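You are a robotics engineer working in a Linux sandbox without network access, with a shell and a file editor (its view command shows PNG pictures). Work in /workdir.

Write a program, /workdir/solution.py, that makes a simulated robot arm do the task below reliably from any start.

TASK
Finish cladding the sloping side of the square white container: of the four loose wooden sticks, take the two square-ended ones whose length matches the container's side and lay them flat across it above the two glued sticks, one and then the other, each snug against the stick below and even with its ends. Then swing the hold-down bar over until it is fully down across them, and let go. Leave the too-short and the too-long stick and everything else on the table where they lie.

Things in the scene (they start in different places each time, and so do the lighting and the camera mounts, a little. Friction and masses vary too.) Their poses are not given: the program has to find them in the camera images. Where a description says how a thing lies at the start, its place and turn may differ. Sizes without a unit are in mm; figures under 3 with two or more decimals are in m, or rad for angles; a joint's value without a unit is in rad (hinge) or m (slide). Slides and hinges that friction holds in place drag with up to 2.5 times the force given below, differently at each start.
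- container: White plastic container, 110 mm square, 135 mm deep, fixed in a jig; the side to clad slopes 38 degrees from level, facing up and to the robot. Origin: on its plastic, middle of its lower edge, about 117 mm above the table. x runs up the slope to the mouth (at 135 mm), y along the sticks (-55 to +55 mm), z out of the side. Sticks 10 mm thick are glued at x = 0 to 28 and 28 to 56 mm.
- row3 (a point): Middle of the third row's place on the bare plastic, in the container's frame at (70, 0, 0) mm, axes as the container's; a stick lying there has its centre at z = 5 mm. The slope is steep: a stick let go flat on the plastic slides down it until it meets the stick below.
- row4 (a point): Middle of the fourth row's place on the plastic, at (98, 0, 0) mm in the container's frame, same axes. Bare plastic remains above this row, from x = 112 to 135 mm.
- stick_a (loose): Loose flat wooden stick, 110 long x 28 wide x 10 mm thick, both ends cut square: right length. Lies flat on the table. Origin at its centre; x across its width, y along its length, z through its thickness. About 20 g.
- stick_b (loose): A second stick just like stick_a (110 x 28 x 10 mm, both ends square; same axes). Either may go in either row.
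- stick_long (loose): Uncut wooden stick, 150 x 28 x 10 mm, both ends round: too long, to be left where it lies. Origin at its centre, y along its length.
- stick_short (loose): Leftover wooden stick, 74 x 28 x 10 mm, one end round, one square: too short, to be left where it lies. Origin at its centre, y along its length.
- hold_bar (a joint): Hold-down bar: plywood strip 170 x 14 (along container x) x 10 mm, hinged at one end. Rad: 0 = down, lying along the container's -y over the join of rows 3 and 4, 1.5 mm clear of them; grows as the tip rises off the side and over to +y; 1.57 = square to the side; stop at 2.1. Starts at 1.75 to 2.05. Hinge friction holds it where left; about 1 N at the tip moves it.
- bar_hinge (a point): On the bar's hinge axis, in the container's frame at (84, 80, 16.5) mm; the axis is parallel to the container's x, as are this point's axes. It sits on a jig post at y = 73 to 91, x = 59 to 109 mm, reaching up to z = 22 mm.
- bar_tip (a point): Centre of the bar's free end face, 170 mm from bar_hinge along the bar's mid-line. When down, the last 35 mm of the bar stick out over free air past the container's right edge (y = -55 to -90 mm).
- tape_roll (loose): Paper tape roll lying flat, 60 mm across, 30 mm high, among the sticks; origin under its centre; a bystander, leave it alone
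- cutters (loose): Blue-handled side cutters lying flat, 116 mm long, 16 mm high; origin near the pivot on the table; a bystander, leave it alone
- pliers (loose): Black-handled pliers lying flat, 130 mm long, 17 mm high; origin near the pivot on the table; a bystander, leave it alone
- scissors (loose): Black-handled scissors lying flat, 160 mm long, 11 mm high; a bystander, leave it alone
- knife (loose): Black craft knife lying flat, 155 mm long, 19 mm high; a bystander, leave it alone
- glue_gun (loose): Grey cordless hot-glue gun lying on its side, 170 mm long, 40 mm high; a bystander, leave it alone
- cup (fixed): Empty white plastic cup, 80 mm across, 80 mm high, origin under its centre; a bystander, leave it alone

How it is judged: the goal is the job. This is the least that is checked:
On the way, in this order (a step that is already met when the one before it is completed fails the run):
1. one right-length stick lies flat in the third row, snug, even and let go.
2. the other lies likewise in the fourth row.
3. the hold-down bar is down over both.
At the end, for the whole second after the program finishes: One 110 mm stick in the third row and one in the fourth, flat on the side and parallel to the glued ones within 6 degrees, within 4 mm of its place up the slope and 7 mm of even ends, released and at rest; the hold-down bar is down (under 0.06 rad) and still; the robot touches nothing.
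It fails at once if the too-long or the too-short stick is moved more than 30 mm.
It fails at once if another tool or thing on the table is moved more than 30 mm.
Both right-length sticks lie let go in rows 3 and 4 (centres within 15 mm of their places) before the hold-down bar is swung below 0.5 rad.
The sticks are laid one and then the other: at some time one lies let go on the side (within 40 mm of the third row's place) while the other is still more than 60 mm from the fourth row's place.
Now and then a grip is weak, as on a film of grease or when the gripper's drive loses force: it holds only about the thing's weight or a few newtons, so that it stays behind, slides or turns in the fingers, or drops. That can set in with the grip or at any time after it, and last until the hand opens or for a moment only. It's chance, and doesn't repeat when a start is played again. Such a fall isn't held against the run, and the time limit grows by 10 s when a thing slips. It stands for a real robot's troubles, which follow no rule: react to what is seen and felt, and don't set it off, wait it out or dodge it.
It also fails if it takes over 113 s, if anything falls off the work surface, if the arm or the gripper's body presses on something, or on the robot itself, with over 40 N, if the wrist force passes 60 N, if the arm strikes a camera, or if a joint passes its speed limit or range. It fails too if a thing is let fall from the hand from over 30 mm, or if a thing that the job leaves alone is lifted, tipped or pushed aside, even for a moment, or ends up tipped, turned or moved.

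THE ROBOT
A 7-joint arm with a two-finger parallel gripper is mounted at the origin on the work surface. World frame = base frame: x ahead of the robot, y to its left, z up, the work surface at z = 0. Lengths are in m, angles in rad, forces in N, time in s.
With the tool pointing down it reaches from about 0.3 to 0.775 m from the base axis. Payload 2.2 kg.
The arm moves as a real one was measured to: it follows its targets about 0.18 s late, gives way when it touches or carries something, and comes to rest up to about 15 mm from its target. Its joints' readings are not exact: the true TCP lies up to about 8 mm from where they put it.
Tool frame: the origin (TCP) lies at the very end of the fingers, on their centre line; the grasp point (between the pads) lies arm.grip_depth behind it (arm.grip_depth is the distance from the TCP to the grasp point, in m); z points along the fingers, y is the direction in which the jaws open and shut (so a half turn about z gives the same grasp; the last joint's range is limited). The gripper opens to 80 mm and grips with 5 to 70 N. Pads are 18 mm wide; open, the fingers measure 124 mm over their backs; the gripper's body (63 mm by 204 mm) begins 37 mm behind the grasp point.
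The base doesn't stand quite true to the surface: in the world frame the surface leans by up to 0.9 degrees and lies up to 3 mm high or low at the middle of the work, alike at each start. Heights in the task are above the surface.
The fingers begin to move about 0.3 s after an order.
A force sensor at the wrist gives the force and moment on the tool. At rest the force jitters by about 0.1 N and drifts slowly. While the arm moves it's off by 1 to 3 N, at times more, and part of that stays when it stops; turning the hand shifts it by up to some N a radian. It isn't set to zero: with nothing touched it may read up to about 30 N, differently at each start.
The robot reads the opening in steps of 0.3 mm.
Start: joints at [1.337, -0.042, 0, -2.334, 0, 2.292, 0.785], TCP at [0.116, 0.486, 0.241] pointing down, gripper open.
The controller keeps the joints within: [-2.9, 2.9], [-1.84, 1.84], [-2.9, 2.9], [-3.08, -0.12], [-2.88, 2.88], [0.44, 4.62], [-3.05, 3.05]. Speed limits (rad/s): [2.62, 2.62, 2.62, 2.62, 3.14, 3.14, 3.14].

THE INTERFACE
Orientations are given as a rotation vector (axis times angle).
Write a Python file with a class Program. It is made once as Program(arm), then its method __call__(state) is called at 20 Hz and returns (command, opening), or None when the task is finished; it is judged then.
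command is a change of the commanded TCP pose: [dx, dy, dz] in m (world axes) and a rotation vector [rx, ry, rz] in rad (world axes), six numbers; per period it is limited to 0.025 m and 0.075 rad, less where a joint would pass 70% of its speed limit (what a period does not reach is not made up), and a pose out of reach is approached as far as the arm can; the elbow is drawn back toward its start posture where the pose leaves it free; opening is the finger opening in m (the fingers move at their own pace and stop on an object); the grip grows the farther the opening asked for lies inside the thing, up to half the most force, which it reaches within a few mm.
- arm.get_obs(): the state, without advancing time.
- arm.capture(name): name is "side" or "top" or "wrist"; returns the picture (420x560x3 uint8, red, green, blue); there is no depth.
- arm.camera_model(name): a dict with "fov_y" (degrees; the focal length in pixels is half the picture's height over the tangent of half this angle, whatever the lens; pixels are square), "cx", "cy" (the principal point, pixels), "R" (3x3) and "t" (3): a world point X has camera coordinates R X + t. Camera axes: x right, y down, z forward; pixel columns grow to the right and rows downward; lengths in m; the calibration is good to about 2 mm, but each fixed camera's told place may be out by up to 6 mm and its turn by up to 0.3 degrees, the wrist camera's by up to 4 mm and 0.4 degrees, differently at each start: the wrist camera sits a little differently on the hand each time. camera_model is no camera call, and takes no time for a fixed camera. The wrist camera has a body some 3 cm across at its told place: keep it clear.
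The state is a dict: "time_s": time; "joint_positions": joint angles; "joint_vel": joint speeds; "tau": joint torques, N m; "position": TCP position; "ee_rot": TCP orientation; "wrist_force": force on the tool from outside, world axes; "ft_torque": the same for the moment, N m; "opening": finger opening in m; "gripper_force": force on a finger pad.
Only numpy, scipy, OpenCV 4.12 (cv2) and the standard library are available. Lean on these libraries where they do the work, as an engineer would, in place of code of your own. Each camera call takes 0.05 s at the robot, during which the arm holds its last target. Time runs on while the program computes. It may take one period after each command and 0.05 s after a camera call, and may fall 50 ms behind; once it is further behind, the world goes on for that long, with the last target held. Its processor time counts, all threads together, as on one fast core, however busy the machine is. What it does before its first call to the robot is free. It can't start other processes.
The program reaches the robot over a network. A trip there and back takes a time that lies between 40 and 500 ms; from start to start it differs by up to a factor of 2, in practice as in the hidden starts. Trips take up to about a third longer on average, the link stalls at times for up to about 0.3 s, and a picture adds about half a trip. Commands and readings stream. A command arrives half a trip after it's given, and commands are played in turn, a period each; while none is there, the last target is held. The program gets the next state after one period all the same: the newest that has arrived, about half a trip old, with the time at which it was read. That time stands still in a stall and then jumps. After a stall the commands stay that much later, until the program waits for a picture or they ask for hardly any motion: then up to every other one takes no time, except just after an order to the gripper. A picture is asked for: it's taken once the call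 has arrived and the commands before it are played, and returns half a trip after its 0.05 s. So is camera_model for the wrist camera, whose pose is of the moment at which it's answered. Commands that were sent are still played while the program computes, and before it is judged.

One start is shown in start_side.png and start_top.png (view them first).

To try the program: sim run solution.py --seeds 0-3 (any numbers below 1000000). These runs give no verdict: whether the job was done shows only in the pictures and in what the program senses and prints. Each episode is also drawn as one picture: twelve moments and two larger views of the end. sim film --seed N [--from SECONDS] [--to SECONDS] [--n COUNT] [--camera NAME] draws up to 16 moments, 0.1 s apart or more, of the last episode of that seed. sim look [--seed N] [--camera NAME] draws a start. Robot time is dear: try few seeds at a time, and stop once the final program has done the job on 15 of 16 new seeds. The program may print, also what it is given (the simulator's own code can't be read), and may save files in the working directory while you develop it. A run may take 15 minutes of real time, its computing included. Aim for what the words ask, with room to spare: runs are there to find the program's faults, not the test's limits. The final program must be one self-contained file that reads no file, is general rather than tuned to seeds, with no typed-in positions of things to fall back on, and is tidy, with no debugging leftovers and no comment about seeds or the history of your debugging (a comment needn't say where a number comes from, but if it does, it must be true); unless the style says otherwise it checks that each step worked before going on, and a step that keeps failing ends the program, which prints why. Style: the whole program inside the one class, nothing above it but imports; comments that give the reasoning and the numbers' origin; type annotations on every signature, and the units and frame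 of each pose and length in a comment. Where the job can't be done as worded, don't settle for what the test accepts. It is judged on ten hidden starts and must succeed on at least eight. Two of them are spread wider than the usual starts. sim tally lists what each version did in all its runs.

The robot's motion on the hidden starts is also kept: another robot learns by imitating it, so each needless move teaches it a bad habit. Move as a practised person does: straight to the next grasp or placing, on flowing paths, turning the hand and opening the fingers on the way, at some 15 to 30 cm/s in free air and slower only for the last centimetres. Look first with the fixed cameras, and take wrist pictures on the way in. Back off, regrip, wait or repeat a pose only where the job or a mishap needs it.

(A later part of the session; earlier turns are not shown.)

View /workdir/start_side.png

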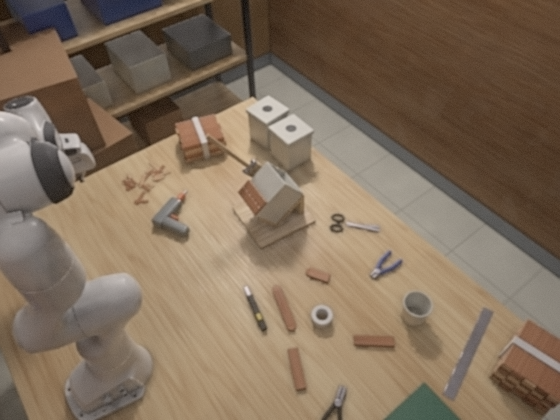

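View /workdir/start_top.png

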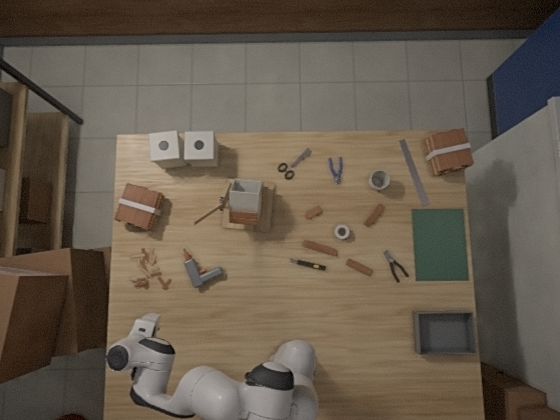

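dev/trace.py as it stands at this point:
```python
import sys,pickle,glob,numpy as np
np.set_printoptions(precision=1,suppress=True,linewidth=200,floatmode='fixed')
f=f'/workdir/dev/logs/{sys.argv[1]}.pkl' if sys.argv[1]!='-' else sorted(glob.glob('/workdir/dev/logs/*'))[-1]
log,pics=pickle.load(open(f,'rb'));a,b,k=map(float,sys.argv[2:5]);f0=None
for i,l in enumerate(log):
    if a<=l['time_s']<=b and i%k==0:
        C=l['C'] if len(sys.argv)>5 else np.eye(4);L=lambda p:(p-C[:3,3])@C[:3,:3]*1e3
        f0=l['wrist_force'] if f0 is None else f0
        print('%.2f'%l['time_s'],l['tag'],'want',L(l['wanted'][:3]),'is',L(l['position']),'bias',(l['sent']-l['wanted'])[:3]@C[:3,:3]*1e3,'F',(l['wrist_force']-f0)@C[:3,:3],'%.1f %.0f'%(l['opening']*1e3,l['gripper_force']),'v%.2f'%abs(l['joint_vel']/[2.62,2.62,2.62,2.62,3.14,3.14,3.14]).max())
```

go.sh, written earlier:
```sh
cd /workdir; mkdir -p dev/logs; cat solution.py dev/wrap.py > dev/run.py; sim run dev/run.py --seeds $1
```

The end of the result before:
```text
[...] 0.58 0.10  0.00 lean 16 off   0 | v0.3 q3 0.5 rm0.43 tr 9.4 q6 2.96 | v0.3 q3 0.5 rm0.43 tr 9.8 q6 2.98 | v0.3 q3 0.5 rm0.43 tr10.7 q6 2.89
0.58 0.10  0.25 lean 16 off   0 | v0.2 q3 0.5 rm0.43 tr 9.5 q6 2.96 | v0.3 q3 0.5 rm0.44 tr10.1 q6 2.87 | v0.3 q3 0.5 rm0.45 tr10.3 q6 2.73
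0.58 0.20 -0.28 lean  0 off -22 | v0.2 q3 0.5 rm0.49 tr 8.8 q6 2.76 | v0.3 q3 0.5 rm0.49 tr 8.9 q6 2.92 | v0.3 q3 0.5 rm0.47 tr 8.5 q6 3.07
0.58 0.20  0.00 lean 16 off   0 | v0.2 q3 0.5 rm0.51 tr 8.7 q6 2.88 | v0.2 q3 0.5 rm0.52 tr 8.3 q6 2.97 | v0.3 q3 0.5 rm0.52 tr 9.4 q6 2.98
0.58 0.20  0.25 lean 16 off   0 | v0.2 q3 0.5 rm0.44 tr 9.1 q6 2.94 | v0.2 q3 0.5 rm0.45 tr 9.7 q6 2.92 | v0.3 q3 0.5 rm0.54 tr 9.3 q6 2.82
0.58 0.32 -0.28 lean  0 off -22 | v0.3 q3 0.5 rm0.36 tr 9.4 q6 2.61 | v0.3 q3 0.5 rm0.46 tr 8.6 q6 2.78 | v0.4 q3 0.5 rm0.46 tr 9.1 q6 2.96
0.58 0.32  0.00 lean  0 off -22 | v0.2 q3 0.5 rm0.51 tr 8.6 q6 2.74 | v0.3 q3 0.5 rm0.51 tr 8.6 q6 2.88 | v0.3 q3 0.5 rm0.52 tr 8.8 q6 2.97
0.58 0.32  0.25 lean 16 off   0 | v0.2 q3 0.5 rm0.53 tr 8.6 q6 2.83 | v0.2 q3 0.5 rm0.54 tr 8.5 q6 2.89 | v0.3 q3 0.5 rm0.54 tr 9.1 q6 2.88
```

```bash
cd /workdir && bash dev/go.sh 5-8
```

```text
seed 5: ran (32.4 s, 0.22 s of it while the program computed)
  peaks (forces smoothed over 0.04 s; joint_speed as a share of its limit): {'wrist_N': 8.59, 'joint_speed': 0.49}
  printed:
    0.9 GRASP at [529.6, -360.5, 5.0, -0.0, 0.0, 0.3] off -19 lean 0 yaw 90 C [450.4, 181.2, 0.0, 0.0, 0.0, -7.7]
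    5.8 stick [537.0, -363.8, 10.4, 0.1, 0.0, 2.8] d [7.4, -3.3, 5.4, 0.1, 0.0, 2.5]
    7.6 land 1.8s err(tool) [-0.8, 0.9, -3.9, -0.0, 0.0, -0.2] h 3.9 F -0.8
    11.9 held [0.0, -19.6, -1.6] change [-0.5, 2.2, -0.4, -5.0, 0.0, -0.0]
    11.9 cont [-1.9, 8.1, 3.8, 0.8, -0.0, 1.0]
    13.1 land 1.2s err(tool) [-0.8, 0.3, -2.6, 0.8, -0.5, 0.3] h 2.5 F -0.1
    14.8 cont [0.3, -1.5, 0.6, -0.1, -0.0, -0.1]
    14.8 LAID 3 [69.0, 2.1, 5.0, 0.0, 0.0, -0.3]
    14.8 GRASP at [571.2, -23.2, 5.0, 0.0, 0.0, -42.3] off -19 lean 0 yaw 48 C [455.0, 186.4, 0.0, 0.0, 0.0, -6.4]
    17.2 stick [572.2, -19.2, 12.4, -0.1, 0.0, -41.8] d [-2.0, 3.6, 7.4, -0.1, -0.0, 0.5]
    18.9 land 1.8s err(tool) [1.3, 0.7, -3.9, 0.2, 0.2, 0.2] h 3.9 F -0.2
    22.3 held [0.0, -17.8, -0.8] change [-0.4, 0.6, -3.0, 0.2, -0.1, 0.1]
    22.3 cont [-0.2, -0.5, -1.1, 0.1, -0.0, 0.1]
    23.4 land 1.1s err(tool) [-2.0, 0.6, -2.7, 0.5, 0.1, 0.2] h 2.7 F -0.1
    25.2 cont [0.4, 0.1, 0.9, -0.2, -0.0, -0.2]
    25.2 LAID 4 [96.8, 1.8, 5.0, 0.0, -0.0, -0.4]
    31.0 bar True
    log 1799223034768 trip 0.22
seed 6: ran (44.19 s, 0.28 s of it while the program computed)
  peaks (forces smoothed over 0.04 s; joint_speed as a share of its limit): {'wrist_N': 8.38, 'joint_speed': 0.66}
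  printed:
    0.7 GRASP at [514.0, -429.9, 5.0, 0.0, -0.0, 21.5] off -21 lean 0 yaw 111 C [471.4, 234.6, 0.0, 0.0, 0.0, -1.9]
    6.0 stick [516.3, -427.0, 11.0, -0.0, -0.0, 19.7] d [3.2, 1.8, 6.0, -0.0, -0.0, -1.7]
    7.8 land 1.8s err(tool) [-0.6, 0.2, -3.7, 0.0, 0.0, -0.0] h 3.7 F 0.2
    Row 3: the stick slipped out of the fingers
    9.6 GRASP at [516.3, -427.0, 11.0, -0.0, -0.0, 19.7] off -21 lean 0 yaw 110 C [473.6, 237.5, 0.0, 0.0, 0.0, -1.9]
    11.2 stick [517.1, -428.4, 11.1, 0.0, 0.0, 19.1] d [0.3, -1.6, 0.1, 0.1, 0.0, -0.7]
    12.8 land 1.6s err(tool) [-1.2, 0.9, -3.4, 0.1, 0.0, 0.0] h 3.4 F -0.4
    17.6 held [0.0, -22.3, -1.2] change [-0.0, 3.2, -0.6, -1.3, 0.0, 0.0]
    17.6 cont [1.3, 6.1, 3.2, -1.4, -0.0, -1.8]
    18.9 land 1.3s err(tool) [-0.3, 0.9, -2.9, 0.6, -0.5, -0.1] h 2.9 F 0.4
    20.6 cont [-0.2, 1.9, -7.0, 0.0, -0.0, -0.0]
    20.6 LAID 3 [69.0, -1.2, 5.0, 0.0, -0.0, -0.1]
    20.6 GRASP at [598.7, -139.7, 5.0, 0.0, -0.0, 76.8] off -21 lean 0 yaw 167 C [472.9, 243.6, 0.0, 0.0, 0.0, -4.2]
    23.7 stick [606.2, -142.0, 11.4, -0.0, -0.0, 71.5] d [-0.5, -7.8, 6.4, -0.0, 0.0, -5.3]
    25.1 land 1.4s err(tool) [-0.3, 0.3, -4.0, 0.3, 0.3, -1.0] h 4.0 F -0.2
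    Row 4: the stick slipped out of the fingers
    26.9 GRASP at [606.2, -142.0, 11.4, -0.0, -0.0, 71.5] off -21 lean 0 yaw 162 C [472.9, 243.6, 0.0, 0.0, 0.0, -4.2]
    28.2 stick [605.8, -141.1, 11.3, 0.0, 0.0, 72.0] d [0.7, 0.6, -0.1, 0.0, -0.0, 0.5]
    30.1 land 1.9s err(tool) [-0.6, -0.3, -3.8, 0.1, 0.1, 0.0] h 3.8 F 0.3
    34.2 held [0.0, -21.3, -0.4] change [0.1, 1.7, 0.4, -1.2, -0.0, -0.7]
    34.2 cont [1.5, 1.9, -0.9, 0.3, 0.0, 0.3]
    35.4 land 1.2s err(tool) [0.1, -0.4, -2.5, 0.4, -0.1, 0.0] h 2.5 F 0.2
    37.3 cont [-0.6, 0.2, -1.4, 0.0, -0.0, -0.0]
    37.3 LAID 4 [97.3, 2.1, 5.0, -0.0, -0.0, -0.2]
    42.8 bar True
    log 1799223052875 trip 0.23
seed 7: ran (36.73 s, 0.19 s of it while the program computed)
  peaks (forces smoothed over 0.04 s; joint_speed as a share of its limit): {'wrist_N': 7.21, 'joint_speed': 0.57}
  printed:
    0.7 GRASP at [422.6, -80.2, 5.0, -0.0, 0.0, 37.6] off -21 lean 0 yaw 128 C [548.1, 192.2, 0.0, 0.0, 0.0, -8.2]
    4.6 stick [427.3, -76.6, 5.8, -0.0, -0.0, 38.4] d [5.9, -0.1, 0.8, -0.0, -0.0, 0.8]
    6.3 land 1.7s err(tool) [-0.6, 0.5, -4.0, -0.3, 0.2, 0.1] h 4.0 F 0.5
    Row 3: the stick slipped out of the fingers
    8.1 GRASP at [427.3, -76.6, 5.8, -0.0, -0.0, 38.4] off -21 lean 0 yaw 128 C [552.8, 195.7, 0.0, 0.0, 0.0, -8.2]
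    9.5 stick [428.9, -75.9, 6.2, 0.0, 0.0, 38.2] d [1.7, -0.4, 0.4, 0.0, 0.0, -0.2]
    11.1 land 1.6s err(tool) [-0.7, 0.6, -3.4, 0.1, 0.0, -0.1] h 3.4 F -0.4
    14.6 held [0.0, -20.9, -0.7] change [-0.1, 1.7, -0.4, -1.6, 0.0, -0.0]
    14.6 cont [1.8, 1.5, 4.5, 0.1, -0.0, -0.0]
    15.9 land 1.3s err(tool) [-0.3, 0.4, -2.9, 0.2, -0.4, -0.2] h 2.9 F 1.1
    17.6 cont [-0.7, 0.8, 0.3, 0.1, -0.0, 0.1]
    17.6 LAID 3 [68.5, -1.3, 5.0, 0.0, -0.0, -0.2]
    17.6 GRASP at [433.7, -355.3, 5.0, 0.0, -0.0, 38.4] off -21 lean 0 yaw 128 C [551.7, 197.4, 0.0, 0.0, 0.0, -8.1]
    20.9 stick [430.9, -358.6, 8.8, -0.0, 0.0, 38.8] d [-4.3, -0.8, 3.8, -0.0, 0.0, 0.3]
    22.2 land 1.4s err(tool) [-0.7, 0.5, -3.5, 0.2, 0.2, -0.2] h 3.5 F -0.0
    26.5 held [0.0, -22.8, -0.8] change [0.0, 1.6, 0.5, -1.5, -0.0, -1.0]
    26.5 cont [0.0, 0.1, -0.0, 0.1, 0.0, 0.1]
    28.1 land 1.6s err(tool) [0.2, 1.6, -3.0, -0.2, -0.4, -0.3] h 3.0 F 1.1
    29.8 cont [-1.2, 0.8, -4.4, 0.1, -0.0, 0.1]
    29.8 LAID 4 [97.1, -0.7, 5.0, -0.0, 0.0, -0.1]
    35.4 bar True
    log 1799223040585 trip 0.18
seed 8: ran (33.74 s, 0.22 s of it while the program computed)
  peaks (forces smoothed over 0.04 s; joint_speed as a share of its limit): {'wrist_N': 7.75, 'joint_speed': 0.55}
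  printed:
    0.8 GRASP at [466.0, -92.7, 5.0, -0.0, 0.0, 50.2] off -22 lean 0 yaw 140 C [521.3, 233.3, 0.0, 0.0, 0.0, -5.4]
    5.0 stick [470.9, -90.5, 8.1, 0.0, -0.0, 51.2] d [4.8, -2.3, 3.1, 0.0, -0.0, 1.1]
    6.8 land 1.8s err(tool) [-0.9, 0.5, -3.9, -0.4, 0.1, -0.2] h 3.9 F -0.2
    10.4 held [0.0, -22.6, -1.0] change [0.2, 2.8, -0.0, -1.6, -0.0, -0.9]
    10.4 cont [-0.4, 6.3, 5.1, -0.6, -0.0, -0.8]
    11.9 land 1.5s err(tool) [-0.8, 0.9, -2.7, 0.1, -0.3, -0.0] h 2.6 F 0.2
    13.9 cont [-0.9, -0.6, -1.9, 0.4, -0.0, 0.5]
    13.9 LAID 3 [68.6, 0.7, 5.0, 0.0, -0.0, -0.3]
    13.9 GRASP at [614.6, -360.1, 5.0, 0.0, 0.0, -81.5] off -36 lean 0 yaw 8 C [523.3, 242.1, 0.0, 0.0, 0.0, -6.4]
    17.3 stick [615.2, -363.3, 10.8, -0.1, 0.0, -79.9] d [3.2, 0.1, 5.8, -0.0, -0.0, 1.7]
    19.1 land 1.8s err(tool) [1.0, 0.7, -3.8, 0.0, -0.0, -0.0] h 3.8 F -0.1
    24.0 held [0.0, -35.2, -1.0] change [-0.2, 0.1, -4.6, -6.7, -0.0, -0.1]
    24.0 cont [-1.4, -2.9, -0.4, 0.3, -0.0, 0.4]
    25.1 land 1.2s err(tool) [-1.0, -3.0, -3.1, 0.3, -0.8, 0.4] h 3.0 F 0.0
    27.0 cont [0.8, 1.4, -3.2, 0.1, -0.0, 0.0]
    27.0 LAID 4 [97.0, -2.4, 5.0, -0.0, -0.0, -0.1]
    32.4 bar True
    log 1799223036667 trip 0.25
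seed 5 drawn, picture: /workdir/pics/film_24_5.png
seed 6 drawn, picture: /workdir/pics/film_24_6.png
seed 7 drawn, picture: /workdir/pics/film_24_7.png
seed 8 drawn, picture: /workdir/pics/film_24_8.png
4 run
```

```bash
cd /workdir && python dev/trace.py 1799223052875 7.8 9.7 2; echo; python dev/trace.py 1799223052875 25.4 27 2; echo; python dev/trace.py 1799223040585 6.6 8.2 2; echo;  python dev/trace.py 1799223036667 19.1 24 3; cat dev/pics.py dev/t_one.py
```

```text
7.80 clad/pick/hold want [ 523.3 -446.6    7.5] is [ 523.6 -447.1   10.8] bias [  7.3 -10.9   0.5] F [0.0 0.0 0.0] 46.1 0 v0.03
7.87 clad/pick/hold want [ 523.3 -446.6    7.5] is [ 523.5 -447.1   10.2] bias [  7.2 -10.9   0.3] F [-0.1  0.1  0.2] 46.1 0 v0.03
8.00 clad/pick/hold want [ 523.3 -446.6    7.5] is [ 523.5 -446.9    9.1] bias [  7.2 -10.8   0.2] F [ 0.1 -0.1 -0.0] 46.1 0 v0.03
8.10 clad/pick/hold want [ 523.3 -446.6    7.5] is [ 523.5 -446.8    8.5] bias [  7.1 -10.8   0.0] F [-0.3 -0.1  0.1] 46.1 0 v0.03
8.20 clad/pick/hold want [ 523.3 -446.6    7.5] is [ 523.7 -446.8    8.1] bias [  7.1 -10.8   0.0] F [-0.2 -0.3  0.1] 46.1 0 v0.03
8.29 clad/pick/hold want [ 523.3 -446.6    7.5] is [ 523.7 -446.8    7.8] bias [  7.1 -10.8   0.0] F [-0.1 -0.1 -0.2] 45.4 0 v0.03
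8.40 clad/pick/hold want [ 523.3 -446.6    7.5] is [ 523.7 -446.9    7.4] bias [  7.1 -10.8   0.0] F [-0.0  0.1 -0.1] 36.8 0 v0.02
8.49 clad/pick/hold want [ 523.3 -446.6    7.5] is [ 523.7 -446.9    7.2] bias [  7.1 -10.8   0.0] F [-0.1  0.4  1.1] 28.0 8 v0.02
8.60 clad/lay/move want [ 530.1 -457.1    8.0] is [ 523.9 -447.1    7.2] bias [0.0 0.0 0.0] F [-0.4  0.5  1.0] 27.5 35 v0.02
8.69 clad/lay/move want [ 528.7 -456.1   10.3] is [ 524.1 -447.3    7.2] bias [0.0 0.0 0.0] F [-0.1  0.3  0.8] 27.7 26 v0.02
8.81 clad/lay/move want [ 526.8 -454.7   16.2] is [ 524.2 -447.3    7.1] bias [0.0 0.0 0.0] F [-0.1  0.2  0.2] 28.0 1 v0.02
8.90 clad/lay/move want [ 525.7 -453.8   26.9] is [ 524.2 -447.3    6.8] bias [0.0 0.0 0.0] F [-0.0 -0.1  0.3] 28.0 1 v0.02
9.01 clad/lay/move want [ 525.5 -453.5   42.4] is [ 524.1 -447.3    6.6] bias [0.0 0.0 0.0] F [0.3 0.4 0.4] 28.0 1 v0.02
9.06 clad/lay/move want [ 525.4 -449.6   59.5] is [ 524.1 -447.3    6.5] bias [0.0 0.0 0.0] F [0.3 0.2 0.2] 28.0 1 v0.02
9.20 clad/lay/move want [ 524.9 -436.5   73.1] is [ 524.1 -447.8    7.4] bias [0.0 0.0 0.0] F [-0.2 -0.4 -0.5] 28.0 1 v0.02
9.30 clad/lay/move want [ 524.1 -413.9   82.1] is [ 525.6 -449.6   12.5] bias [0.0 0.0 0.0] F [ 0.8 -0.1 -0.8] 28.0 1 v0.05
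9.40 clad/lay/move want [ 523.2 -389.8   88.4] is [ 527.9 -451.5   23.4] bias [0.0 0.0 0.0] F [ 1.0  0.0 -1.6] 21.4 0 v0.09
9.50 clad/lay/move want [ 522.7 -376.2   91.8] is [ 530.6 -451.6   39.5] bias [0.0 0.0 0.0] F [-0.1 -0.9 -1.0] 20.2 0 v0.14
9.60 clad/pick/move want [ 522.6 -373.6   92.5] is [ 532.8 -446.1   56.7] bias [0.0 0.0 0.0] F [ 0.0 -1.3  1.0] 19.9 0 v0.19
9.70 clad/pick/move want [ 522.6 -375.2   93.3] is [ 532.9 -431.1   70.4] bias [0.0 0.0 0.0] F [ 0.2 -1.1 -0.0] 19.9 0 v0.25

25.43 clad/pick/hold want [ 625.9 -148.6    7.9] is [ 627.9 -148.4    9.6] bias [10.4 -5.3 -0.1] F [0.0 0.0 0.0] 46.1 0 v0.01
25.51 clad/pick/hold want [ 625.9 -148.6    7.9] is [ 627.8 -148.6    9.4] bias [10.4 -5.3 -0.1] F [ 0.0 -0.5 -0.4] 46.1 0 v0.01
25.61 clad/pick/hold want [ 625.9 -148.6    7.9] is [ 627.7 -148.8    9.1] bias [10.4 -5.3 -0.1] F [-0.1 -0.3 -0.6] 43.8 0 v0.01
25.72 clad/pick/hold want [ 625.9 -148.6    7.9] is [ 627.6 -148.9    8.9] bias [10.4 -5.3 -0.1] F [-0.1 -0.4 -0.5] 34.3 0 v0.01
25.79 clad/lay/move want [ 636.2 -153.9    7.9] is [ 627.6 -148.7    8.8] bias [0.0 0.0 0.0] F [ 0.0 -0.5  0.3] 27.5 35 v0.01
25.91 clad/lay/move want [ 635.1 -153.6    9.0] is [ 627.7 -148.6    8.8] bias [0.0 0.0 0.0] F [-0.1 -0.6  0.1] 27.5 35 v0.00
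25.99 clad/lay/move want [ 632.8 -153.1   12.8] is [ 627.7 -148.6    8.8] bias [0.0 0.0 0.0] F [-0.0 -0.6 -0.3] 27.5 26 v0.00
26.12 clad/lay/move want [ 630.6 -152.6   20.7] is [ 627.7 -148.4    8.8] bias [0.0 0.0 0.0] F [-0.1 -0.5 -0.6] 28.0 1 v0.00
26.21 clad/lay/move want [ 629.9 -152.4   33.7] is [ 627.8 -148.3    8.7] bias [0.0 0.0 0.0] F [-0.0 -0.4 -0.6] 28.0 0 v0.00
26.32 clad/lay/move want [ 629.5 -151.5   51.2] is [ 627.8 -148.2    8.7] bias [0.0 0.0 0.0] F [-0.2 -0.5 -0.6] 28.0 0 v0.00
26.41 clad/lay/move want [ 627.8 -146.1   70.9] is [ 627.8 -148.2    8.7] bias [0.0 0.0 0.0] F [-0.2 -0.6 -0.4] 28.0 0 v0.00
26.49 clad/lay/move want [ 623.8 -133.7   90.8] is [ 628.0 -148.2    9.3] bias [0.0 0.0 0.0] F [-0.6 -0.5 -1.2] 28.0 0 v0.01
26.62 clad/lay/move want [ 618.3 -116.2  110.7] is [ 631.0 -148.8   16.3] bias [0.0 0.0 0.0] F [-0.2  0.2 -1.4] 25.5 0 v0.06
26.72 clad/lay/move want [ 614.1 -103.1  124.7] is [ 633.6 -148.9   27.6] bias [0.0 0.0 0.0] F [ 0.1 -0.1 -1.4] 20.7 0 v0.11
26.82 clad/lay/move want [612.3 -97.5 130.6] is [ 636.2 -147.6   45.8] bias [0.0 0.0 0.0] F [ 0.5 -0.5 -0.3] 20.2 0 v0.16
26.93 clad/pick/move want [612.4 -97.9 130.3] is [ 637.0 -141.8   69.2] bias [0.0 0.0 0.0] F [-0.0 -2.6 -1.2] 19.9 0 v0.22

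6.62 clad/pick/hold want [440.1 -92.8   2.3] is [440.6 -94.2   4.4] bias [ 6.6 -3.4 -2.0] F [0.0 0.0 0.0] 46.1 0 v0.03
6.71 clad/pick/hold want [440.1 -92.8   2.3] is [440.7 -94.2   4.0] bias [ 6.6 -3.4 -2.0] F [ 0.1  0.6 -0.6] 46.1 0 v0.03
6.83 clad/pick/hold want [440.1 -92.8   2.3] is [440.9 -94.1   3.5] bias [ 6.6 -3.4 -2.0] F [-0.2  0.1 -0.6] 43.3 0 v0.04
6.93 clad/pick/hold want [440.1 -92.8   2.3] is [441.1 -93.8   3.2] bias [ 6.6 -3.4 -2.0] F [-0.4  0.1 -0.7] 33.5 0 v0.04
7.01 clad/lay/move want [446.6 -96.2   0.4] is [441.3 -93.6   3.1] bias [0.0 0.0 0.0] F [-0.6  0.3 -0.1] 27.5 35 v0.03
7.13 clad/lay/move want [445.3 -95.7   1.1] is [441.6 -93.6   3.0] bias [0.0 0.0 0.0] F [-2.9  1.0  6.7] 27.5 35 v0.03
7.23 clad/lay/move want [442.2 -94.6   4.0] is [441.8 -93.6   2.8] bias [0.0 0.0 0.0] F [-0.6  0.5  0.2] 28.0 6 v0.03
7.33 clad/lay/move want [439.4 -93.5  10.7] is [441.8 -93.6   2.7] bias [0.0 0.0 0.0] F [-0.3  0.7 -0.4] 28.0 1 v0.03
7.42 clad/lay/move want [438.3 -93.1  22.9] is [441.8 -93.7   2.5] bias [0.0 0.0 0.0] F [-0.3  0.5 -0.3] 28.0 1 v0.03
7.53 clad/lay/move want [438.6 -92.3  39.7] is [441.8 -93.7   2.4] bias [0.0 0.0 0.0] F [-0.5  0.5 -0.3] 28.0 1 v0.03
7.62 clad/lay/move want [441.6 -87.3  58.0] is [441.9 -93.6   2.4] bias [0.0 0.0 0.0] F [-0.1  0.4 -0.6] 28.0 1 v0.05
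7.72 clad/lay/move want [449.0 -74.7  74.8] is [442.5 -93.2   3.2] bias [0.0 0.0 0.0] F [-0.3  0.3 -1.6] 28.0 1 v0.06
7.83 clad/lay/move want [459.9 -56.2  90.1] is [444.0 -92.7   9.6] bias [0.0 0.0 0.0] F [-0.1  0.8 -2.8] 27.7 1 v0.11
7.92 clad/lay/move want [468.3 -41.9 100.5] is [446.0 -93.2  21.3] bias [0.0 0.0 0.0] F [-0.9  0.3 -2.3] 21.2 0 v0.17
8.03 clad/lay/move want [471.8 -35.9 105.0] is [451.2 -90.6  41.6] bias [0.0 0.0 0.0] F [-0.9 -1.7 -0.8] 20.2 0 v0.21
8.13 clad/pick/move want [471.6 -36.3 105.2] is [459.5 -80.3  62.3] bias [0.0 0.0 0.0] F [-1.2  0.4  0.3] 19.9 0 v0.33

19.24 clad/pick/hold want [ 579.7 -369.7    7.4] is [ 580.8 -370.4   10.9] bias [ 5.8 -6.0  0.5] F [0.0 0.0 0.0] 46.1 0 v0.02
19.40 clad/pick/hold want [ 579.7 -369.7    7.4] is [ 580.7 -370.5   10.1] bias [ 5.5 -5.8  0.3] F [ 0.4 -0.1  0.7] 46.1 0 v0.02
19.53 clad/pick/hold want [ 579.7 -369.7    7.4] is [ 580.5 -370.3    8.9] bias [ 5.4 -5.7  0.3] F [ 0.4 -0.1 -0.0] 46.1 0 v0.01
19.69 clad/pick/hold want [ 579.7 -369.7    7.4] is [ 580.5 -370.1    8.1] bias [ 5.4 -5.7  0.3] F [-0.2  0.3  0.2] 45.6 0 v0.01
19.84 clad/pick/hold want [ 579.7 -369.7    7.4] is [ 580.6 -370.1    7.9] bias [ 5.4 -5.7  0.3] F [-0.1  0.2  0.1] 33.5 0 v0.01
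20.00 clad/lay/move want [ 584.8 -375.2    8.1] is [ 580.7 -370.1    7.9] bias [0.0 0.0 0.0] F [-0.6  0.3  1.5] 27.7 35 v0.01
20.13 clad/lay/move want [ 582.2 -373.7   12.8] is [ 580.7 -370.2    7.9] bias [0.0 0.0 0.0] F [-0.6  0.3  1.5] 27.7 35 v0.01
20.30 clad/lay/move want [ 580.1 -372.5   27.0] is [ 580.8 -370.2    7.9] bias [0.0 0.0 0.0] F [-0.6  0.1  1.7] 27.7 35 v0.01
20.45 clad/lay/move want [ 579.9 -372.4   52.2] is [ 580.8 -370.3    7.9] bias [0.0 0.0 0.0] F [-0.7  0.2  1.8] 27.7 35 v0.01
20.52 clad/lay/move want [ 579.9 -372.4   86.7] is [ 580.9 -370.3    7.9] bias [0.0 0.0 0.0] F [-0.5 -0.0  1.5] 27.7 35 v0.01
20.75 clad/lay/move want [ 579.9 -372.4  127.2] is [ 582.3 -371.7   12.2] bias [0.0 0.0 0.0] F [-0.5  0.1 -1.1] 27.7 35 v0.04
20.88 clad/lay/move want [ 579.9 -369.8  167.0] is [ 585.2 -373.7   25.2] bias [0.0 0.0 0.0] F [ 0.5  0.1 -1.0] 27.7 35 v0.09
21.03 clad/lay/move want [ 579.4 -350.2  191.4] is [ 588.1 -375.4   50.5] bias [0.0 0.0 0.0] F [-0.7 -0.1 -1.2] 27.7 35 v0.12
21.19 clad/lay/move want [ 578.6 -312.0  199.2] is [ 589.8 -376.3   86.2] bias [0.0 0.0 0.0] F [ 0.8 -1.2 -0.8] 27.7 35 v0.17
21.34 clad/lay/move want [ 577.7 -270.2  203.9] is [ 590.3 -376.0  129.2] bias [0.0 0.0 0.0] F [-0.7  1.0 -0.6] 27.7 35 v0.19
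21.50 clad/lay/move want [ 576.8 -228.5  208.5] is [ 590.9 -369.8  171.9] bias [0.0 0.0 0.0] F [-0.2 -3.4  0.5] 27.7 35 v0.18
21.65 clad/lay/move want [ 575.9 -186.8  213.2] is [ 591.2 -345.7  193.5] bias [0.0 0.0 0.0] F [-0.4 -0.8  0.5] 27.7 35 v0.23
21.78 clad/lay/move want [ 574.9 -145.0  217.9] is [ 592.6 -310.5  198.6] bias [0.0 0.0 0.0] F [-0.2 -1.6 -0.1] 27.7 35 v0.29
21.93 clad/lay/move want [ 574.0 -103.3  222.6] is [ 594.0 -264.6  199.5] bias [0.0 0.0 0.0] F [-0.0  0.0  0.1] 27.7 35 v0.28
22.09 clad/lay/move want [573.1 -61.6 227.2] is [ 593.0 -217.0  202.8] bias [0.0 0.0 0.0] F [-0.4 -0.6 -1.0] 27.7 35 v0.25
22.23 clad/lay/move want [572.2 -19.9 231.9] is [ 590.8 -176.3  207.9] bias [0.0 0.0 0.0] F [-1.4 -1.1 -0.3] 27.7 35 v0.22
22.39 clad/lay/move want [571.3  21.9 236.6] is [ 588.0 -131.2  213.6] bias [0.0 0.0 0.0] F [ 0.6 -0.5 -0.2] 27.7 35 v0.18
22.55 clad/lay/move want [570.4  63.6 241.2] is [585.4 -86.0 218.7] bias [0.0 0.0 0.0] F [-0.3  0.2 -1.8] 28.0 4 v0.14
22.67 clad/lay/move want [569.5 105.3 245.9] is [583.4 -52.8 222.2] bias [0.0 0.0 0.0] F [0.8 0.4 0.2] 27.5 35 v0.13
22.82 clad/lay/move want [569.1 146.0 249.6] is [580.8  -8.6 227.1] bias [0.0 0.0 0.0] F [-0.0 -2.0 -1.1] 27.5 35 v0.13
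22.98 clad/lay/move want [572.8 178.0 246.5] is [578.3  34.5 232.0] bias [0.0 0.0 0.0] F [ 1.3 -0.8 -1.8] 27.5 35 v0.18
23.14 clad/lay/move want [578.1 193.9 239.4] is [575.8  78.2 237.0] bias [0.0 0.0 0.0] F [-0.2 -1.4  0.0] 27.5 35 v0.23
23.29 clad/lay/move want [579.7 197.2 237.3] is [571.2 119.6 240.4] bias [0.0 0.0 0.0] F [ 0.3 -0.1 -0.4] 27.5 35 v0.25
23.43 clad/lay/glance/hold want [579.7 197.3 237.3] is [565.0 155.1 243.0] bias [0.0 0.0 0.0] F [-0.7  0.0 -0.4] 27.5 35 v0.21
import sys,pickle,cv2,numpy as np,glob
f=f'/workdir/dev/logs/{sys.argv[1]}.pkl' if len(sys.argv)>1 else sorted(glob.glob('/workdir/dev/logs/*'))[-1]
log,pics=pickle.load(open(f,'rb'));ims=[]
for p in pics[1:]:
    im=p['img'][...,::-1].copy();cv2.putText(im,'%.1f'%p['state']['time_s'],(5,20),0,.7,(0,255,0),2);ims.append(im)
while len(ims)%4:ims.append(ims[0]*0)
cv2.imwrite('/workdir/dev/a.png',cv2.resize(np.vstack([np.hstack(ims[i:i+4]) for i in range(0,len(ims),4)]),None,fx=.8,fy=.8,interpolation=3))
from off import *
p=make(0);log,pics=pickle.load(open(f'logs/{sys.argv[1]}.pkl','rb'));c=min([c for c in pics if c['cam']=='wrist'],key=lambda c:abs(c['state']['time_s']-float(sys.argv[2])))
def show(T): return None if T is None else np.r_[T[:3,3]*1e3,np.degrees(cv2.Rodrigues(T[:3,:3])[0].ravel())]
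v=p.View(c['img'],d['wrist'][1],c['pictured']@c['mount']);v.hidden=c['hidden'];ims=[];fit=p.fit;p.container=c['C'];p.held=c['held'];p.pictured=c['pictured'];p.mount=c['mount']
def spy(view,pose,edges,*a,**k):
    T,f=fit(view,pose,edges,*a,**k);im=c['img'][...,::-1].copy();im[v.hidden>0]//=2;dots(im,v,p.place(T,edges[:,:3]),f);ims.append(im);print(show(pose),show(T),'%.2f'%p.share(f));return T,f
p.fit=spy
print(show(eval(sys.argv[3]) if len(sys.argv)>3 else p.measure_stick(v,c['pictured']@np.linalg.inv(p.hand_at((0,0,.08),.2)))))
ims=ims[:6]
while len(ims)%3:ims.append(ims[0]*0)
cv2.imwrite('a.png',np.vstack([np.hstack(ims[i:i+3]) for i in range(0,len(ims),3)]))
```

```bash
cd /workdir && sim film --seed 7 --from 15.2 --to 17.4 --n 12 --camera wrist; python dev/trace.py 1799223040585 14.5 17.7 3 c
```

```text
picture: /workdir/pics/part_2_7.png
14.80 clad/lay/land/land/move want [ 80.3 -24.2  42.1] is [ 83.2 -25.9  50.7] bias [ 7.7  0.1 -1.2] F [0.0 0.0 0.0] 27.5 35 v0.00
14.94 clad/lay/land/land/move want [ 77.1 -22.9  24.5] is [ 83.7 -25.8  50.8] bias [ 7.1  0.3 -1.1] F [ 0.2 -0.2 -0.4] 27.5 35 v0.00
15.10 clad/lay/land/land/move want [ 75.6 -22.6  16.8] is [ 83.1 -26.3  49.8] bias [ 6.8  0.6 -1.1] F [0.7 0.2 0.4] 27.5 35 v0.03
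15.22 clad/lay/land/land/move want [ 74.9 -22.6  13.0] is [ 81.5 -26.6  45.4] bias [ 7.1  1.2 -0.7] F [0.5 0.3 0.2] 27.5 35 v0.07
15.38 clad/lay/land/land/move want [ 74.2 -22.6   9.6] is [ 77.3 -26.0  31.2] bias [ 7.4  2.1 -1.7] F [0.9 0.3 0.1] 27.5 35 v0.11
15.55 clad/lay/land/land/move want [ 74.0 -22.6   8.1] is [ 73.7 -25.3  18.6] bias [ 8.2  2.7 -1.6] F [-0.3 -0.1 -0.4] 27.5 35 v0.06
15.71 clad/lay/land/land/hold want [ 73.9 -22.6   8.1] is [ 73.9 -24.1  13.7] bias [ 8.4  2.8 -1.6] F [ 0.2  0.5 -0.8] 27.5 35 v0.03
15.86 clad/lay/land/land/hold want [ 73.9 -22.6   8.1] is [ 74.7 -23.2  11.2] bias [ 7.9  2.6 -1.7] F [-0.1  0.6  0.1] 27.5 35 v0.02
16.01 clad/lay/let_go/hold want [ 73.9 -22.6   8.1] is [ 75.4 -22.6   9.8] bias [ 7.3  2.6 -2.4] F [-0.2  0.2  0.1] 27.5 35 v0.02
16.15 clad/lay/let_go/hold want [ 73.9 -22.6   8.1] is [ 75.7 -22.4   9.4] bias [ 7.0  2.6 -2.7] F [-0.0  0.3 -0.0] 27.5 35 v0.02
16.28 clad/lay/let_go/hold want [ 73.9 -22.6   8.1] is [ 75.9 -22.5   9.3] bias [ 6.6  2.6 -2.8] F [-0.2  0.4 -0.4] 27.5 35 v0.01
16.45 clad/even_up/rise/move want [ 79.9 -20.1   5.6] is [ 75.8 -22.5   8.8] bias [0.0 0.0 0.0] F [ 0.2  0.1 -0.3] 28.7 0 v0.01
16.61 clad/even_up/rise/move want [ 74.5 -21.2  13.2] is [ 75.8 -22.5   8.4] bias [0.0 0.0 0.0] F [-0.1  0.3 -0.2] 41.6 0 v0.01
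16.73 clad/even_up/rise/move want [ 73.3 -21.4  29.5] is [ 75.9 -22.5   8.3] bias [0.0 0.0 0.0] F [ 0.0  0.2 -0.3] 43.8 0 v0.01
16.90 clad/even_up/rise/move want [ 73.3 -21.4  57.7] is [ 75.9 -21.9   8.4] bias [0.0 0.0 0.0] F [ 0.1 -0.1 -0.3] 44.1 0 v0.02
17.02 clad/even_up/rise/move want [ 73.3 -21.4  75.7] is [ 75.5 -20.4   8.9] bias [0.0 0.0 0.0] F [ 0.4 -0.3 -0.4] 44.1 0 v0.03
17.17 clad/even_up/glance/hold want [ 73.3 -21.4  76.5] is [ 74.8 -17.2  14.7] bias [0.0 0.0 0.0] F [ 0.7 -0.6 -0.6] 44.1 0 v0.09
17.68 clad/pick/move want [ 73.0 -23.2  76.3] is [ 78.4 -17.7  72.3] bias [0.0 0.0 0.0] F [ 0.5 -0.7  0.1] 44.1 0 v0.02
```

View /workdir/pics/part_2_7.png

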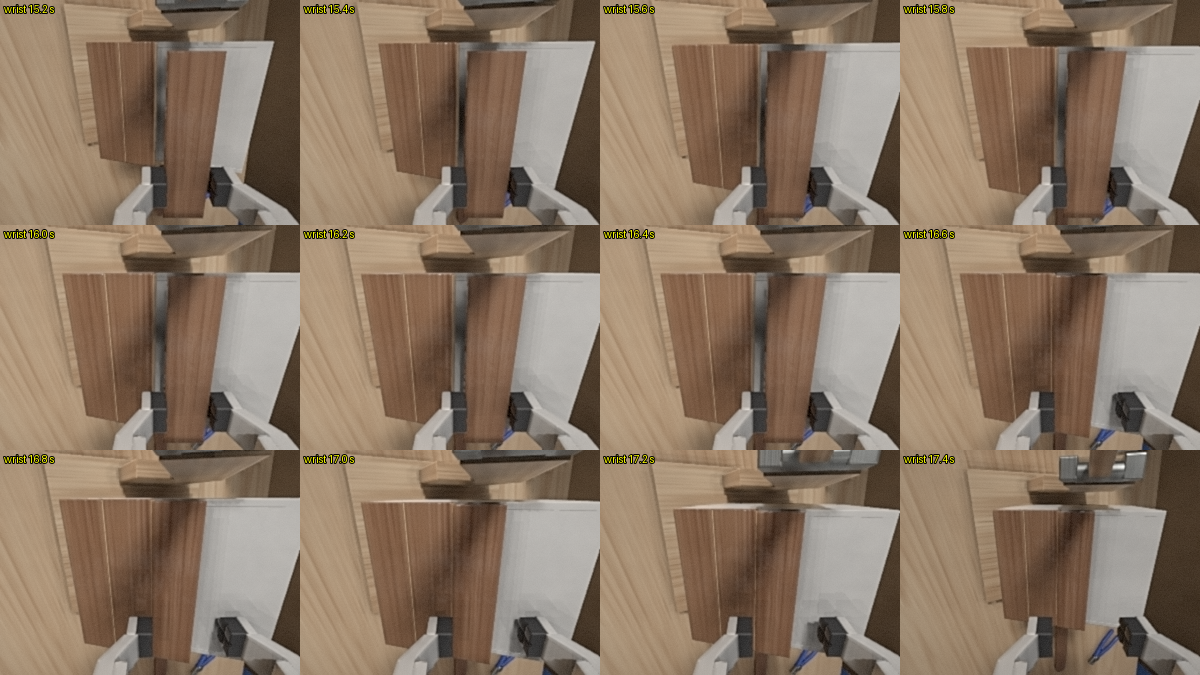

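```bash
cd /workdir && python - <<'E'
import pickle,glob
for f in sorted(glob.glob('dev/logs/*'))[9:17]:
    log,_=pickle.load(open(f,'rb'));t=[l['time_s'] for l in log if 'drag' in l['tag']]
    if t:print(f,t[0],t[-1])
E
python dev/trace.py 1799222695752 14 26 4 c | grep -A8 drag | cut -c1-170
```

```text
dev/logs/1799222695752.pkl 12.175 35.1417
dev/logs/1799222696603.pkl 25.5833 32.9417
dev/logs/1799222712398.pkl 15.1917 47.8833
dev/logs/1799222717481.pkl 13.4083 47.4333
dev/logs/1799222745035.pkl 26.0667 32.3667
dev/logs/1799222769144.pkl 12.4583 39.3417
dev/logs/1799222771430.pkl 14.1833 42.675
14.08 clad/even_up/drag/land/land/hold want [ 74.7 -16.6  16.4] is [ 74.6 -20.2  20.8] bias [ 6.1  0.8 -2.5] F [0.0 0.0 0.0] 1.0 0 v0.04
14.28 clad/even_up/drag/hold want [ 74.7 -16.6  16.4] is [ 74.7 -19.1  17.8] bias [ 6.5  1.7 -2.7] F [-0.1  0.1  0.5] 1.0 0 v0.05
14.46 clad/even_up/drag/move want [ 74.7 -16.6  15.1] is [ 74.5 -17.2  16.7] bias [ 6.4  1.8 -2.8] F [-0.1 -0.4 -0.2] 1.0 0 v0.05
14.64 clad/even_up/drag/move want [ 74.7 -16.6  10.1] is [ 75.4 -15.6  16.0] bias [ 6.1  1.2 -2.7] F [-0.7  0.1 -0.3] 1.0 0 v0.05
14.86 clad/even_up/drag/move want [ 74.7 -16.6   7.4] is [ 76.8 -14.6  14.8] bias [ 5.2  0.4 -2.6] F [ 0.7 -0.0  0.3] 1.0 0 v0.06
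15.07 clad/even_up/drag/hold want [ 74.7 -16.6   7.4] is [ 76.6 -15.3  10.7] bias [ 4.5  0.1 -2.9] F [0.4 0.1 0.2] 1.0 0 v0.07
15.22 clad/even_up/drag/hold want [ 74.7 -16.6   7.4] is [ 76.4 -15.6   8.3] bias [ 4.3  0.0 -3.0] F [-1.7 -1.8  6.2] 1.0 3 v0.06
15.47 clad/even_up/drag/move want [ 78.3 -15.5   8.4] is [ 78.4 -14.7   8.4] bias [ 0.4 -1.9 -4.0] F [-1.3 -1.1  4.7] 1.0 2 v0.07
15.68 clad/even_up/drag/move want [ 79.2 -20.5   8.4] is [ 78.4 -14.7   8.4] bias [ 0.5 -1.9 -4.0] F [-0.8 -1.2  4.8] 1.0 2 v0.07
15.88 clad/even_up/drag/hold want [ 79.5 -22.0   8.4] is [ 78.5 -14.8   8.4] bias [ 0.4 -1.9 -4.0] F [-1.0  0.1  4.5] 1.0 2 v0.06
16.07 clad/even_up/drag/hold want [ 79.5 -22.0   8.4] is [ 79.0 -15.4   8.4] bias [ 0.1 -2.3 -4.0] F [-0.9  0.8  4.3] 1.0 2 v0.06
16.26 clad/even_up/drag/hold want [ 79.5 -22.0   8.4] is [ 79.8 -16.7   8.5] bias [ 0.1 -4.4 -4.1] F [-0.6  1.5  3.6] 1.0 2 v0.07
16.48 clad/even_up/drag/hold want [ 79.5 -22.0   8.4] is [ 79.9 -17.0   8.4] bias [ 0.0 -6.0 -4.1] F [-0.3  1.1  3.4] 1.0 2 v0.07
16.68 clad/even_up/drag/hold want [ 79.5 -22.0   8.4] is [ 80.1 -18.1   8.4] bias [-0.2 -6.4 -4.1] F [-0.2  1.6  4.2] 1.0 2 v0.06
16.88 clad/even_up/drag/hold want [ 79.5 -22.0   8.4] is [ 80.2 -19.4   8.4] bias [-0.5 -7.0 -4.0] F [-0.1  1.3  3.9] 1.0 2 v0.06
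17.04 clad/even_up/drag/hold want [ 79.5 -22.0   8.4] is [ 80.2 -20.3   8.4] bias [-0.6 -7.5 -4.0] F [-0.4  1.1  3.8] 1.0 2 v0.06
17.28 clad/even_up/rise/move want [ 72.4 -33.1  10.0] is [ 80.2 -21.7   8.4] bias [0.0 0.0 0.0] F [0.1 0.9 3.6] 1.0 2 v0.05
17.48 clad/even_up/rise/move want [ 71.0 -33.9  34.1] is [ 80.0 -22.9   8.3] bias [0.0 0.0 0.0] F [-0.1  1.0  3.5] 1.0 2 v0.05
17.67 clad/even_up/rise/move want [ 71.0 -33.9  67.7] is [ 76.9 -25.8   8.6] bias [0.0 0.0 0.0] F [ 0.4  0.3 -0.3] 3.3 0 v0.08
17.88 clad/even_up/glance/hold want [ 71.0 -33.9  72.9] is [ 76.3 -31.1  22.0] bias [0.0 0.0 0.0] F [-1.1 -0.6 -1.9] 22.4 0 v0.40
18.37 clad/pick/move want [ 70.7 -35.7  72.7] is [ 73.8 -28.8  70.9] bias [0.0 0.0 0.0] F [-0.6  0.1  0.5] 39.1 0 v0.02
18.59 clad/pick/move want [ 67.4 -55.8  70.5] is [ 72.7 -31.8  70.2] bias [0.0 0.0 0.0] F [-0.2 -0.1 -0.0] 39.1 0 v0.01
18.78 clad/pick/move want [  59.7 -101.6   65.5] is [ 72.5 -33.6  69.8] bias [0.0 0.0 0.0] F [ 0.2  0.6 -0.1] 41.1 0 v0.05
18.99 clad/pick/move want [  51.7 -149.9   60.2] is [ 68.8 -52.4  66.8] bias [0.0 0.0 0.0] F [-0.4  1.4 -0.3] 58.5 0 v0.18
```

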